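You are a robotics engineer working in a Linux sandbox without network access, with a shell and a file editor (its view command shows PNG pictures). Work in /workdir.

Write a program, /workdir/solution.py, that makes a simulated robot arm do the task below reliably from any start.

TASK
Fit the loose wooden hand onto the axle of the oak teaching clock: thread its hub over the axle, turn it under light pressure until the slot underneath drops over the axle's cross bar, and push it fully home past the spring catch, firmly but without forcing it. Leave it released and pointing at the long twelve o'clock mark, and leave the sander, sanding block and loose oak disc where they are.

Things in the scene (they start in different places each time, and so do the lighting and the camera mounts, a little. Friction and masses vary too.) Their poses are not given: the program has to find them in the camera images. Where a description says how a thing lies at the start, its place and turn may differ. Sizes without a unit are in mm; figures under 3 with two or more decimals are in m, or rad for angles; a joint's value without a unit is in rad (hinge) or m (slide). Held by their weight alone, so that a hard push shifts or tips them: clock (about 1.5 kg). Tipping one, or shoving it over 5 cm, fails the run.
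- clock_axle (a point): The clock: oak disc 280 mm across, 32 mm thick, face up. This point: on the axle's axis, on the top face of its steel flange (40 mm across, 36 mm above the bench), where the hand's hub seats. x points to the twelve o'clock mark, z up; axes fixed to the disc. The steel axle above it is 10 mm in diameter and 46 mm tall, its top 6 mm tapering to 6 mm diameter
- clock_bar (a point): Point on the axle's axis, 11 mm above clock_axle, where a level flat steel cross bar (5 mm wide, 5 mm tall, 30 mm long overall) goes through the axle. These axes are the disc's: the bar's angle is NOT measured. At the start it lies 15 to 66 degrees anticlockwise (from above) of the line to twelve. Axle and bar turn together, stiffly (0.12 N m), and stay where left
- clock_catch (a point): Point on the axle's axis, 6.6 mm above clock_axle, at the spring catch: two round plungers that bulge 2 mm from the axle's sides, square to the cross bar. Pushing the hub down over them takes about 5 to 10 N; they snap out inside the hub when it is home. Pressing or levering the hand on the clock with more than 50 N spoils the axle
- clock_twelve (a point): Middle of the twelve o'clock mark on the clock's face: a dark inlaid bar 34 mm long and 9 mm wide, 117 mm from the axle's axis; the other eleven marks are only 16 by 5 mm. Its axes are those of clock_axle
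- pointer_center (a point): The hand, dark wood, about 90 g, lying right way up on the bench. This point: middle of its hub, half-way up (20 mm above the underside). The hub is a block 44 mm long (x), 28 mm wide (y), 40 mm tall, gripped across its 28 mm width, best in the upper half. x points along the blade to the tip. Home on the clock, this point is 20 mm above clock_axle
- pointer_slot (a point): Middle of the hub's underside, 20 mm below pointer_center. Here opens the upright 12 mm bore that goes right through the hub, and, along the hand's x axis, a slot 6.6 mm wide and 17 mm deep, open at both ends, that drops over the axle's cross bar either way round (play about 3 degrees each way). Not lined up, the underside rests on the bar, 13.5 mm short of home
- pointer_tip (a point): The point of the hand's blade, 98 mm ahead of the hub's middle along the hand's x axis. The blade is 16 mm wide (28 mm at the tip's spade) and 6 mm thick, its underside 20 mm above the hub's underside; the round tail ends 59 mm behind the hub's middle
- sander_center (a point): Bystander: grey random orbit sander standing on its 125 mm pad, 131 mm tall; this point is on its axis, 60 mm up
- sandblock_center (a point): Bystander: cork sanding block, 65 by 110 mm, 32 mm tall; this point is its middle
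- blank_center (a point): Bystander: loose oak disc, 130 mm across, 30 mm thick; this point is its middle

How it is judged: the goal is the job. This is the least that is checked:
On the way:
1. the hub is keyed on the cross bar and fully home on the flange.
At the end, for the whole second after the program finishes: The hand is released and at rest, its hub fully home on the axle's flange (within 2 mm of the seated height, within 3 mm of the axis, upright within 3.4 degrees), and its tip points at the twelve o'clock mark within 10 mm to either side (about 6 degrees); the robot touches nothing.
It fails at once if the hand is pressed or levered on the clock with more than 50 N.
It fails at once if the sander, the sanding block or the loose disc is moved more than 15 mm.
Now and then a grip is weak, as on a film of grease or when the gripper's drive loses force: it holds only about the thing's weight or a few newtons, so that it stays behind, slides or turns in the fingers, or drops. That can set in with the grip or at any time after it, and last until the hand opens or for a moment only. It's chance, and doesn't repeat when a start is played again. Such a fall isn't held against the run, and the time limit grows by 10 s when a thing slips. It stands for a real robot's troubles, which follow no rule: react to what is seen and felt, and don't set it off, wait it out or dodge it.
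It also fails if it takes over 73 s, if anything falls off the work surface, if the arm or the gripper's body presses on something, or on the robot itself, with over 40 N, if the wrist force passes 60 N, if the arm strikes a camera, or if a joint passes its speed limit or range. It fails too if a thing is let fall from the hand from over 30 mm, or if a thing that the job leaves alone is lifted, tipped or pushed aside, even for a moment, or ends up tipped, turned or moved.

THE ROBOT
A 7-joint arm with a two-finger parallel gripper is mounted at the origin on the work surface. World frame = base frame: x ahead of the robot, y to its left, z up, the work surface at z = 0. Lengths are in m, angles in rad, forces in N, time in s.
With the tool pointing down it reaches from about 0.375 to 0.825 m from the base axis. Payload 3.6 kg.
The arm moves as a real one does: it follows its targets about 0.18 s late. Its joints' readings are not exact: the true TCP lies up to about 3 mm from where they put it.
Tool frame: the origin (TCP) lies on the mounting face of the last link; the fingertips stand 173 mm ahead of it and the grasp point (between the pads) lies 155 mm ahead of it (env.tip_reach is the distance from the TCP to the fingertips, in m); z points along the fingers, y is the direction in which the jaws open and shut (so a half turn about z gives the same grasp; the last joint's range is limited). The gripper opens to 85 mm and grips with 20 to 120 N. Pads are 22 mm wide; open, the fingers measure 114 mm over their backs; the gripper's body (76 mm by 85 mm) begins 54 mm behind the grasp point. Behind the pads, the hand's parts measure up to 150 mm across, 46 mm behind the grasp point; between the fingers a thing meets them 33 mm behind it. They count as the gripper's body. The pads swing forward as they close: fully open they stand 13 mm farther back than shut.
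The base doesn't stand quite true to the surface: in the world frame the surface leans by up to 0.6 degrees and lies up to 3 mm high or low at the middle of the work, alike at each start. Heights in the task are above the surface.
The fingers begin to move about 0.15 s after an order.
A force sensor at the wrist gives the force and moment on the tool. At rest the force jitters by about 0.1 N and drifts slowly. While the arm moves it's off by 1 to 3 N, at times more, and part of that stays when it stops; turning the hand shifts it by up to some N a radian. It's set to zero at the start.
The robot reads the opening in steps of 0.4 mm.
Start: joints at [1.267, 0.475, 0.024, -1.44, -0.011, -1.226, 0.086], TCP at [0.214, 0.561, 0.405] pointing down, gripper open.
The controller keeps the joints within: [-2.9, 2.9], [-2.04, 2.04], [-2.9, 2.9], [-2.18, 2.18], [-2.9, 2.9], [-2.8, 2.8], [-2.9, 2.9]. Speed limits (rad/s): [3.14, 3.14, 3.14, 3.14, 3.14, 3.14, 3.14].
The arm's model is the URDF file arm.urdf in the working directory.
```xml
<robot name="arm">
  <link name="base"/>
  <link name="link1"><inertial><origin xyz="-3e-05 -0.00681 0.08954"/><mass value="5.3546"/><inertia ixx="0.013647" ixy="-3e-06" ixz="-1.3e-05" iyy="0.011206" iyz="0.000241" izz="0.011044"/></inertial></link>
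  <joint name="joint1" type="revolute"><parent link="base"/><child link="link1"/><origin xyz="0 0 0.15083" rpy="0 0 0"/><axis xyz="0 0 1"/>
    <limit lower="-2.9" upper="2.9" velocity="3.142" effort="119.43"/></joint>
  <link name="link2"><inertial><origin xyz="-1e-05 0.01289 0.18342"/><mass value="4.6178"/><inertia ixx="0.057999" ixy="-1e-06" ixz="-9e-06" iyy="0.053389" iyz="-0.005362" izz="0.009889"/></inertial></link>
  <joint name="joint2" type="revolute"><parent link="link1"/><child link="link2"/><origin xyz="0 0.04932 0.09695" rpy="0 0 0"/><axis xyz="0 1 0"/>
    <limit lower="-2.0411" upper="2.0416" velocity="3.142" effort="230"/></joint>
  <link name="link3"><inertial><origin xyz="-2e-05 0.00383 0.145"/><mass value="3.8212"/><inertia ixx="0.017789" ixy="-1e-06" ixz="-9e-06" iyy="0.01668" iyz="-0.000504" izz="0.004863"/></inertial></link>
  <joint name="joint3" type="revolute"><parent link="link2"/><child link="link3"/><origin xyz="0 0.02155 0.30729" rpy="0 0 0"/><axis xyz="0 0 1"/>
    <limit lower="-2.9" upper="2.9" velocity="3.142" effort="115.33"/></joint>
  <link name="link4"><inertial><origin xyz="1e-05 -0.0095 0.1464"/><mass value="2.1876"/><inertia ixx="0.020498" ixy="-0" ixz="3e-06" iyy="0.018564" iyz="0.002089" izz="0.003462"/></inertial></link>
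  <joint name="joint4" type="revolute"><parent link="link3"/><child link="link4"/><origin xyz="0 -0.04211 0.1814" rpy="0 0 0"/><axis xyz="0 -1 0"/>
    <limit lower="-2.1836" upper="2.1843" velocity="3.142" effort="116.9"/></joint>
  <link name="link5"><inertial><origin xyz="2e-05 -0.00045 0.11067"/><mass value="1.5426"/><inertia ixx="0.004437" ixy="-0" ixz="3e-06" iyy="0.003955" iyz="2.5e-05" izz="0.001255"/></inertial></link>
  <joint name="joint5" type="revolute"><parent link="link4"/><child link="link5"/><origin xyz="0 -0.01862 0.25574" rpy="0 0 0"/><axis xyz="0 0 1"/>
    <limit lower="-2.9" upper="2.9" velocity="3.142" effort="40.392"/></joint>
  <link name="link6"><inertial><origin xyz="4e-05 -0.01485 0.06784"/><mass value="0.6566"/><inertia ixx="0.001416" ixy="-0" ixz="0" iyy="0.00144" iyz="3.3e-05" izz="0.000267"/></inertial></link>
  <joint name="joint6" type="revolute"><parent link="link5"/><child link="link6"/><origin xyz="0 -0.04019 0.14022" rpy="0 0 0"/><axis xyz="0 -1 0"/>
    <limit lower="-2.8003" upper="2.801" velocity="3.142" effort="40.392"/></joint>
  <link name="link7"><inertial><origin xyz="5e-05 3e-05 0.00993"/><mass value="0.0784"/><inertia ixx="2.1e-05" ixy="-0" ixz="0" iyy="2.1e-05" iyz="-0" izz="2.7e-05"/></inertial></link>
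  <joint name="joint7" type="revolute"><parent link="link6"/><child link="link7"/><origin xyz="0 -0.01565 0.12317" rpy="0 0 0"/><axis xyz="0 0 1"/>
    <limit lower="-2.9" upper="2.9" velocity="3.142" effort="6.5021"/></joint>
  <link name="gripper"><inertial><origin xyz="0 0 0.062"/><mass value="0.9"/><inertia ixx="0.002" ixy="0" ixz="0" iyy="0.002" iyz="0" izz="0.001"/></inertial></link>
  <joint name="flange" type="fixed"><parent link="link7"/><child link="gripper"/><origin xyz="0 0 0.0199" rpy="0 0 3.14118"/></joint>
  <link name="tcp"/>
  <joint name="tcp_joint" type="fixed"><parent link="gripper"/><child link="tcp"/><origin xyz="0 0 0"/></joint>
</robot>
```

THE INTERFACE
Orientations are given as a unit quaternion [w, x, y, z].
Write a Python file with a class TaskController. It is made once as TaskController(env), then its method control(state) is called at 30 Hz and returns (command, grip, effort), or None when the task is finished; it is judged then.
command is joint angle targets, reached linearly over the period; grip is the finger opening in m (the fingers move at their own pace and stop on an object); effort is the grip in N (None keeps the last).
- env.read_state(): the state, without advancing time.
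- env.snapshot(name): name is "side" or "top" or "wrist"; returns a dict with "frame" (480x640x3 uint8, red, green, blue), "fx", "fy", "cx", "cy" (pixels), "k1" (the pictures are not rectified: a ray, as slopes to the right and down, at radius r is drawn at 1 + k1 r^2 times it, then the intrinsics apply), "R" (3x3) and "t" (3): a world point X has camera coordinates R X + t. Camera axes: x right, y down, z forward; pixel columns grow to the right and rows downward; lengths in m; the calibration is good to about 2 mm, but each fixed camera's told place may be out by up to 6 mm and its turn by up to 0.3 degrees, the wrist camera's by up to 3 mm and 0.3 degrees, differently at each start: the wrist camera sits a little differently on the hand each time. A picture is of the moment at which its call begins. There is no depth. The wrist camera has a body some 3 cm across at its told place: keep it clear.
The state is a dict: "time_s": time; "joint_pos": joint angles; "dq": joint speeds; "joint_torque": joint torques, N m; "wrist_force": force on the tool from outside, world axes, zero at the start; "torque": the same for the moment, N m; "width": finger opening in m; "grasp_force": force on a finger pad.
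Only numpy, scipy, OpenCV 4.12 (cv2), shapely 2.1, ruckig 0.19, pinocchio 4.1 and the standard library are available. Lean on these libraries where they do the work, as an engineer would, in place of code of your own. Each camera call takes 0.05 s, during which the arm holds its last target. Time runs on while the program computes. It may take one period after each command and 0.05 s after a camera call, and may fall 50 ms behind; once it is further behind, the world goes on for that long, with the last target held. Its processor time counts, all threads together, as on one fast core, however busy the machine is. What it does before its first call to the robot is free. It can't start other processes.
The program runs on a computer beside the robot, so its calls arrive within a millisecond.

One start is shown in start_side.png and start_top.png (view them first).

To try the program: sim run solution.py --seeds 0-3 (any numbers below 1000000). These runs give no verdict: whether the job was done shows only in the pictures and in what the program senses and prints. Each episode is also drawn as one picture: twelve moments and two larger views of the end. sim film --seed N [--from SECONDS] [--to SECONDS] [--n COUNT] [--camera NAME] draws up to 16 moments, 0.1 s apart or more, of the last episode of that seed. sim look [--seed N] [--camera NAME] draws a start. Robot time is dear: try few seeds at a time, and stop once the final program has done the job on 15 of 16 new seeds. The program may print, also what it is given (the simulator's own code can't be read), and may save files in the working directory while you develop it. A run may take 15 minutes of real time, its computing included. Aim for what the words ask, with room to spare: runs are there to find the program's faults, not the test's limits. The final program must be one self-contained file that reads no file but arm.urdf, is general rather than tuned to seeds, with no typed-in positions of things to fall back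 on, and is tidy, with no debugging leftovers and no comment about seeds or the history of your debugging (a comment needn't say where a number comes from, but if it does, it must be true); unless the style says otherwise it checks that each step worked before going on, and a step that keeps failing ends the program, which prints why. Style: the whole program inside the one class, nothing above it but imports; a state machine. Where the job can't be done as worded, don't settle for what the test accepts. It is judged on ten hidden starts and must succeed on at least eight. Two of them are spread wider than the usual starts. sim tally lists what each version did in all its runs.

View /workdir/start_side.png

View /workdir/start_top.png

```bash
cd /workdir; ls -la; sim --help; sim run --help; sim look --help; sim film --help; nproc; python3 -V
```

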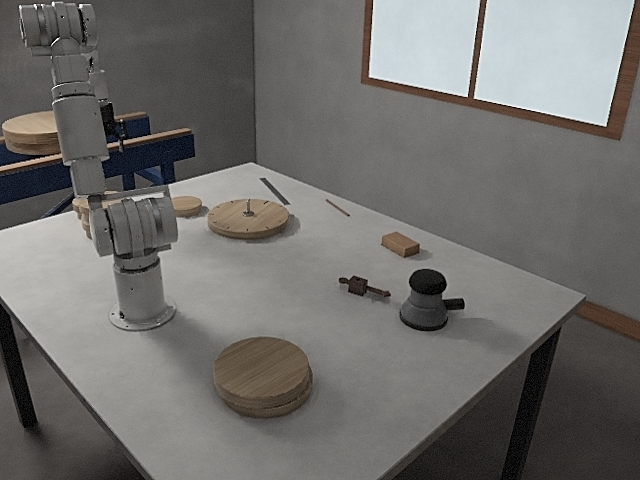

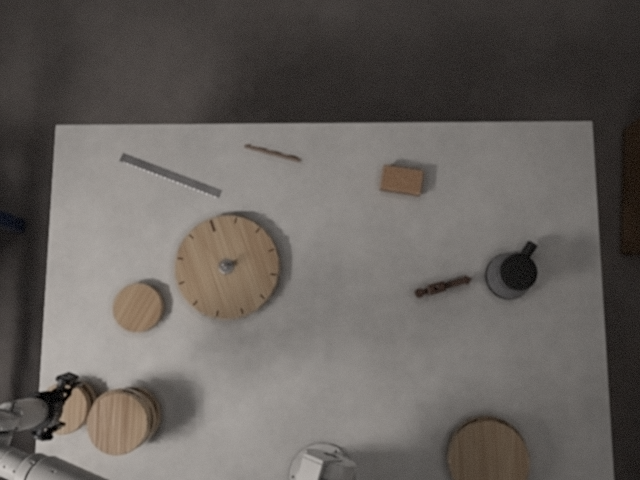

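```text
total 812
drwxr-xr-x  3 agent agent   4096 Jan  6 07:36 .
drwxr-xr-x 23 root  root    4096 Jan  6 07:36 ..
-rw-r--r--  1 agent agent   3474 Jan  1  1970 arm.urdf
drwxr-xr-x  2 agent agent   4096 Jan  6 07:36 pics
-rw-r--r--  1 agent agent 426050 Jan  1  1970 start_side.png
-rw-r--r--  1 agent agent 382742 Jan  1  1970 start_top.png
usage: sim [-h] {run,look,film,tally} ...

positional arguments:
  {run,look,film,tally}

options:
  -h, --help            show this help message and exit
usage: sim run [-h] [--seeds SEEDS] [--film] program

positional arguments:
  program

options:
  -h, --help     show this help message and exit
  --seeds SEEDS
  --film
usage: sim look [-h] [--seed SEED] [--camera CAMERA]

options:
  -h, --help       show this help message and exit
  --seed SEED
  --camera CAMERA
usage: sim film [-h] [--seed SEED] [--from START] [--to STOP] [--n N]
                [--camera CAMERA]

options:
  -h, --help       show this help message and exit
  --seed SEED
  --from START
  --to STOP
  --n N
  --camera CAMERA
4
Python 3.13.15
```

```bash
cd /workdir; for s in 0 1 2 3 4 5 6 7; do sim look --seed $s --camera top; done; sim look --seed 0 --camera wrist; ls pics; sim tally; python3 -c "import cv2,pinocchio,ruckig,scipy; print('ok')"; python3 -c "import matplotlib"
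```

```text
picture: /workdir/pics/look_1.png
picture: /workdir/pics/look_2.png
picture: /workdir/pics/look_3.png
picture: /workdir/pics/look_4.png
picture: /workdir/pics/look_5.png
picture: /workdir/pics/look_6.png
picture: /workdir/pics/look_7.png
picture: /workdir/pics/look_8.png
picture: /workdir/pics/look_9.png
look_1.png
look_2.png
look_3.png
look_4.png
look_5.png
look_6.png
look_7.png
look_8.png
look_9.png
no runs yet
ok
Traceback (most recent call last):
  File "<string>", line 1, in <module>
    import matplotlib
ModuleNotFoundError: No module named 'matplotlib'
```

```bash
cd /workdir; python3 -c "
import cv2,numpy as np
im=[cv2.imread(f'pics/look_{i}.png') for i in range(1,10)]
print([i.shape for i in im])
cv2.imwrite('m.png',np.vstack([np.hstack(im[i:i+3]) for i in (0,3,6)]))"
```

View /workdir/m.png

```text
[(480, 640, 3), (480, 640, 3), (480, 640, 3), (480, 640, 3), (480, 640, 3), (480, 640, 3), (480, 640, 3), (480, 640, 3), (480, 640, 3)]
```

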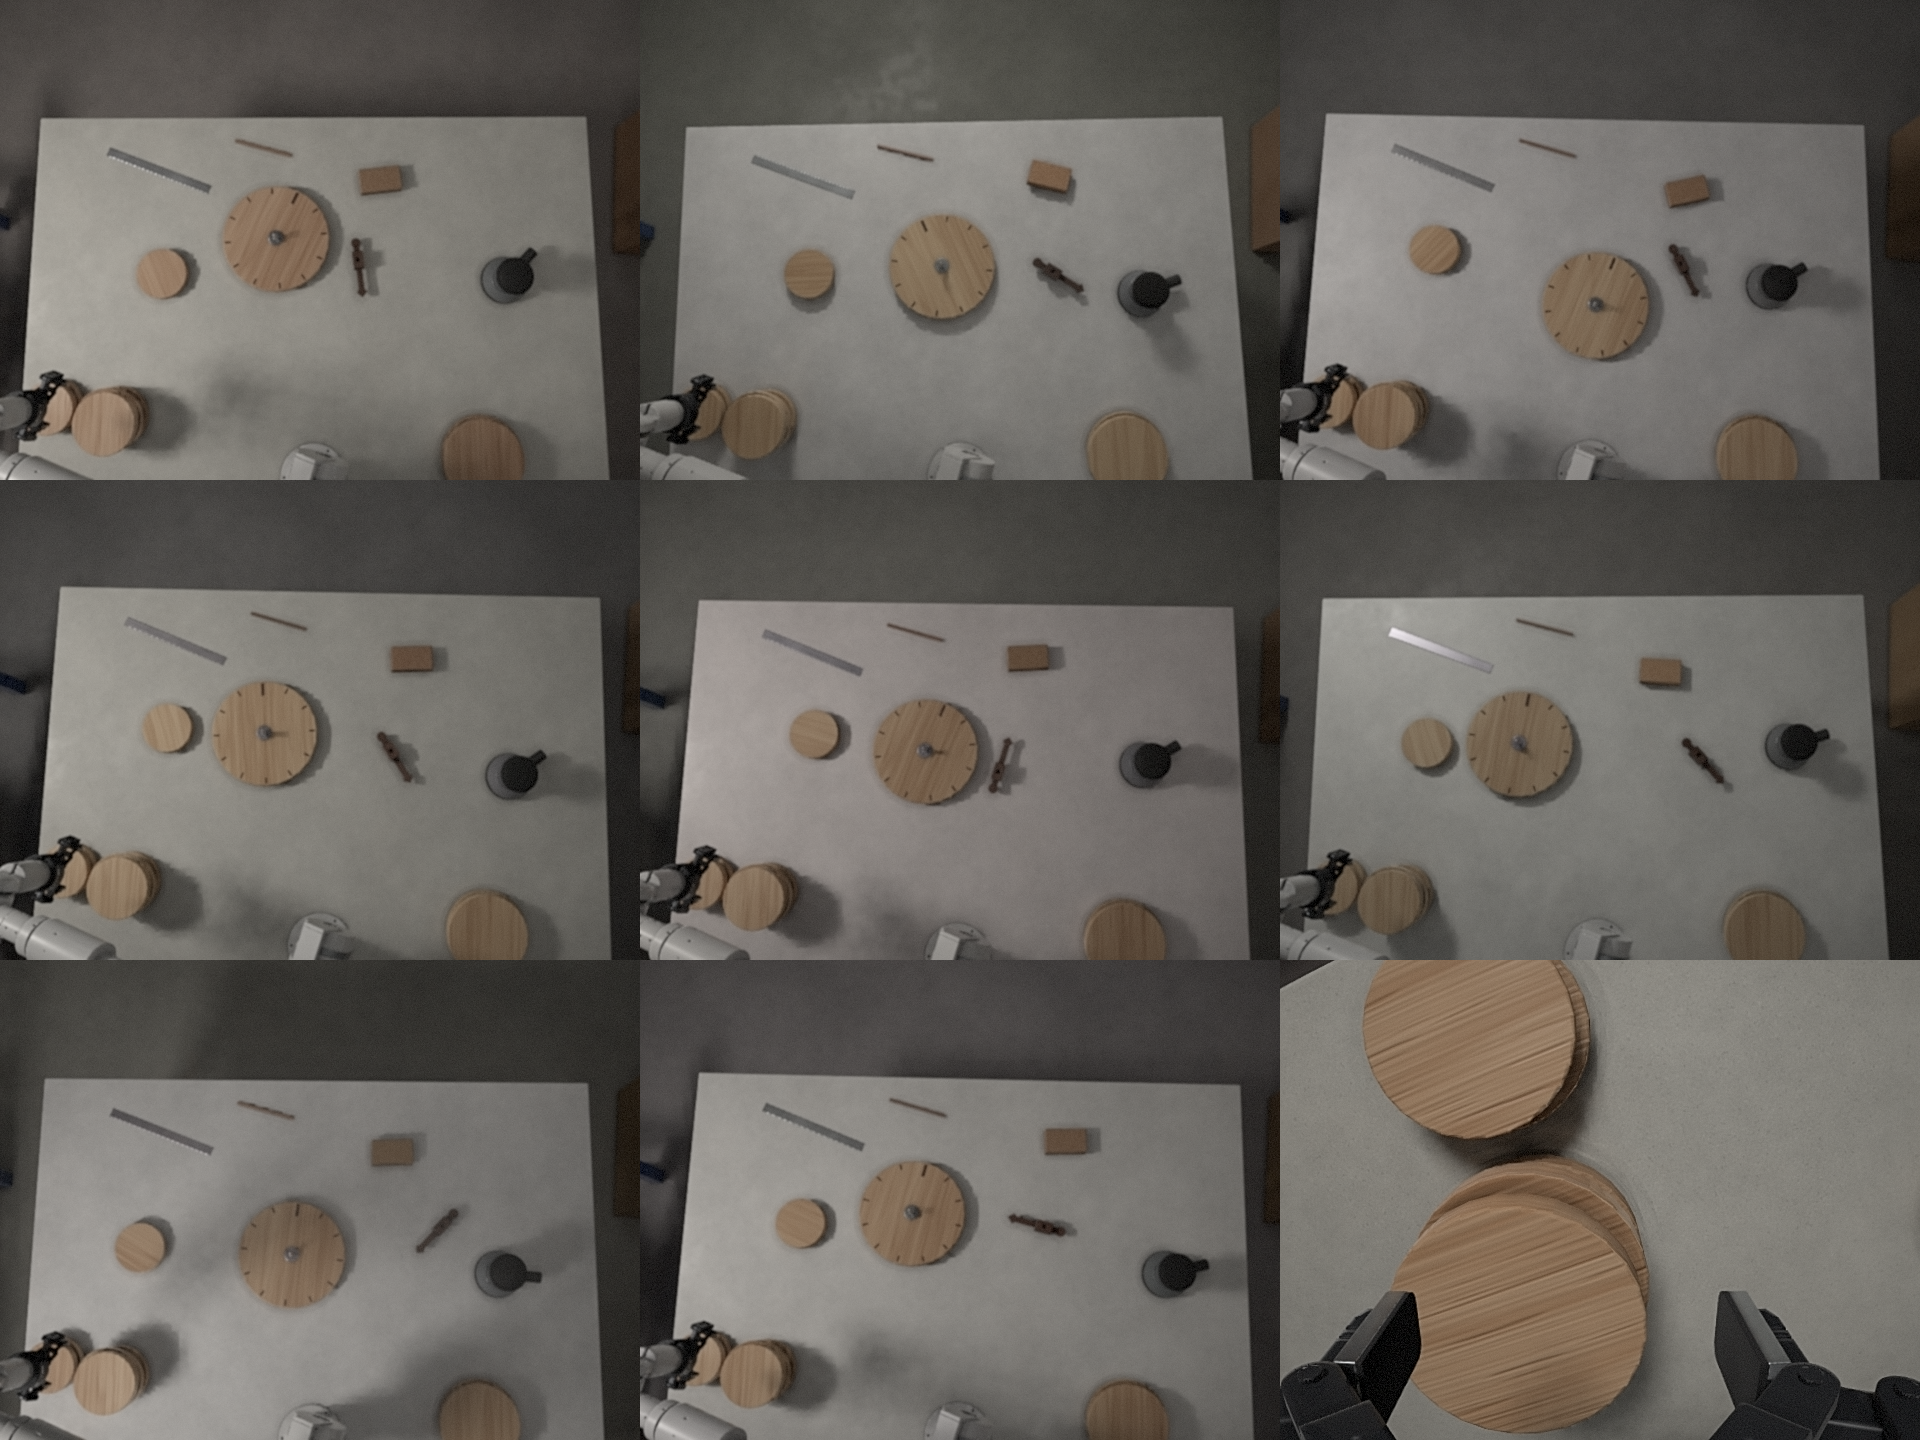

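```bash
cd /workdir; mkdir -p dev; cat > dev/p0.py <<'E'
import numpy as np, pickle, pinocchio as pin, time
class TaskController:
    def __init__(s, env):
        s.env=env
        print([a for a in dir(env) if not a.startswith('_')], env.tip_reach)
    def control(s, st):
        np.set_printoptions(precision=4,suppress=True)
        print(st)
        m=pin.buildModelFromUrdf('arm.urdf'); d=m.createData()
        pin.framesForwardKinematics(m,d,np.array(st['joint_pos'])); T=d.oMf[m.getFrameId('tcp')]
        print(T)
        out={}
        for n in ('top','side','wrist'):
            c=s.env.snapshot(n); out[n]=c
            print(n,{k:v for k,v in c.items() if k!='frame'}, -np.array(c['R']).T@c['t'])
        R=np.array(c['R']); p=-R.T@c['t']
        print('cam in tool', T.rotation.T@R.T, T.rotation.T@(p-T.translation))
        pickle.dump(out,open(f'dev/start_{int(abs(out["top"]["t"][0])*1e6)}.pkl','wb'))
        return None
E
sim run dev/p0.py --seeds 0-1; ls dev pics; sim tally
```

```text
seed 0: ran (1.45 s)
  peaks (forces smoothed over 0.04 s; joint_speed as a share of its limit): {'wrist_N': 0.18, 'joint_speed': 0.0}
  printed:
    ['PlanningError', 'read_state', 'snapshot', 'tip_reach'] 0.1734
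    {'time_s': 0.0, 'joint_pos': array([ 1.2704,  0.4756,  0.0264, -1.4438, -0.0114, -1.226 ,  0.086 ]), 'dq': array([ 0.0027, -0.0019, -0.0026, -0.0002,  0.0016,  0.005 ,  0.0004]), 'joint_torque': array([ -0.5223, -48.1857,  -2.4794,  13.6848,  -1.7374,   0.1187,
             0.0287]), 'wrist_force': array([0., 0., 0.]), 'torque': array([-0.0045, -0.0029, -0.0067]), 'grasp_force': 0.0, 'width': 0.085557}
      R =
       0.350944    0.936394 -0.00225218
       0.936389   -0.350949 -0.00310278
    -0.00369583 -0.00102001   -0.999993
      p =  0.21056 0.561018 0.403194
    
    top {'fx': 631.8605952584827, 'fy': 631.8605952584827, 'cx': 334.7981220652011, 'cy': 253.05407795649688, 'k1': 0.0019813610151183133, 'R': array([[-0.0073, -1.    ,  0.0008],
           [-0.9906,  0.0071, -0.1367],
           [ 0.1366, -0.0018, -0.9906]]), 't': array([-0.051 ,  0.5706,  1.6028])} [ 0.3459 -0.0522  1.6658]
    side {'fx': 571.2516595309229, 'fy': 571.2516595309229, 'cx': 314.36074908716586, 'cy': 229.1579881029876, 'k1': -0.05833156754933265, 'R': array([[ 0.7038, -0.7104,  0.0032],
           [-0.3098, -0.3109, -0.8986],
           [ 0.6393,  0.6314, -0.4388]]), 't': array([-0.439 ,  0.2136,  1.4497])} [-0.5517 -1.1608  0.8295]
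    wrist {'fx': 514.348652962875, 'fy': 514.348652962875, 'cx': 308.59056557163336, 'cy': 236.70391317939732, 'k1': -0.13112000723108583, 'R': array([[ 0.9363, -0.3511, -0.0013],
           [-0.3353, -0.8953,  0.2933],
           [-0.1042, -0.2742, -0.956 ]]), 't': array([-0.007 ,  0.5357,  0.5539])} [0.2438 0.629  0.3724]
    cam in tool [[-0.0002 -0.9571 -0.2898]
     [ 1.     -0.0001 -0.0003]
     [ 0.0003 -0.2898  0.9571]] [0.0754 0.0073 0.0305]
seed 1: ran (1.45 s)
  peaks (forces smoothed over 0.04 s; joint_speed as a share of its limit): {'wrist_N': 0.18, 'joint_speed': 0.0}
  printed:
    ['PlanningError', 'read_state', 'snapshot', 'tip_reach'] 0.1734
    {'time_s': 0.0, 'joint_pos': array([ 1.2704,  0.4756,  0.0264, -1.4438, -0.0114, -1.226 ,  0.086 ]), 'dq': array([ 0.0032, -0.0006,  0.0036,  0.0026,  0.002 ,  0.0026,  0.0013]), 'joint_torque': array([ -0.5181, -48.1546,  -2.4644,  13.7218,  -1.7096,   0.1307,
             0.0282]), 'wrist_force': array([0., 0., 0.]), 'torque': array([ 0.0066, -0.0152,  0.0045]), 'grasp_force': 0.0, 'width': 0.085557}
      R =
       0.350941    0.936395 -0.00225142
        0.93639   -0.350947 -0.00310191
    -0.00369474 -0.00101961   -0.999993
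      p = 0.210561 0.561018 0.403192
    
    top {'fx': 631.8605952584827, 'fy': 631.8605952584827, 'cx': 334.7981220652011, 'cy': 253.05407795649688, 'k1': 0.0019813610151183133, 'R': array([[-0.02  , -0.9998, -0.0049],
           [-0.9896,  0.0205, -0.1425],
           [ 0.1426,  0.002 , -0.9898]]), 't': array([-0.0267,  0.5664,  1.6229])} [ 0.3285 -0.0416  1.6869]
    side {'fx': 571.2516595309229, 'fy': 571.2516595309229, 'cx': 314.36074908716586, 'cy': 229.1579881029876, 'k1': -0.05833156754933265, 'R': array([[ 0.6914, -0.7219, -0.0291],
           [-0.3408, -0.2904, -0.8941],
           [ 0.6371,  0.6281, -0.4468]]), 't': array([-0.4215,  0.2335,  1.4489])} [-0.5521 -1.1465  0.8439]
    wrist {'fx': 514.348652962875, 'fy': 514.348652962875, 'cx': 308.59056557163336, 'cy': 236.70391317939732, 'k1': -0.13112000723108583, 'R': array([[ 0.9363, -0.3511, -0.0013],
           [-0.3353, -0.8953,  0.2933],
           [-0.1042, -0.2742, -0.956 ]]), 't': array([-0.007 ,  0.5357,  0.5539])} [0.2438 0.629  0.3724]
    cam in tool [[-0.0002 -0.9571 -0.2898]
     [ 1.     -0.0001 -0.0003]
     [ 0.0003 -0.2898  0.9571]] [0.0754 0.0073 0.0305]
2 run
dev:
p0.py
start_26743.pkl
start_50984.pkl

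pics:
look_1.png
look_2.png
look_3.png
look_4.png
look_5.png
look_6.png
look_7.png
look_8.png
look_9.png
version 1, dev/p0.py: 2 runs, on seeds 0-1; peak wrist force 0 N, highest fall 0 mm, largest shift of a thing to be left alone 0 mm
The program as it stands hasn't run.
```

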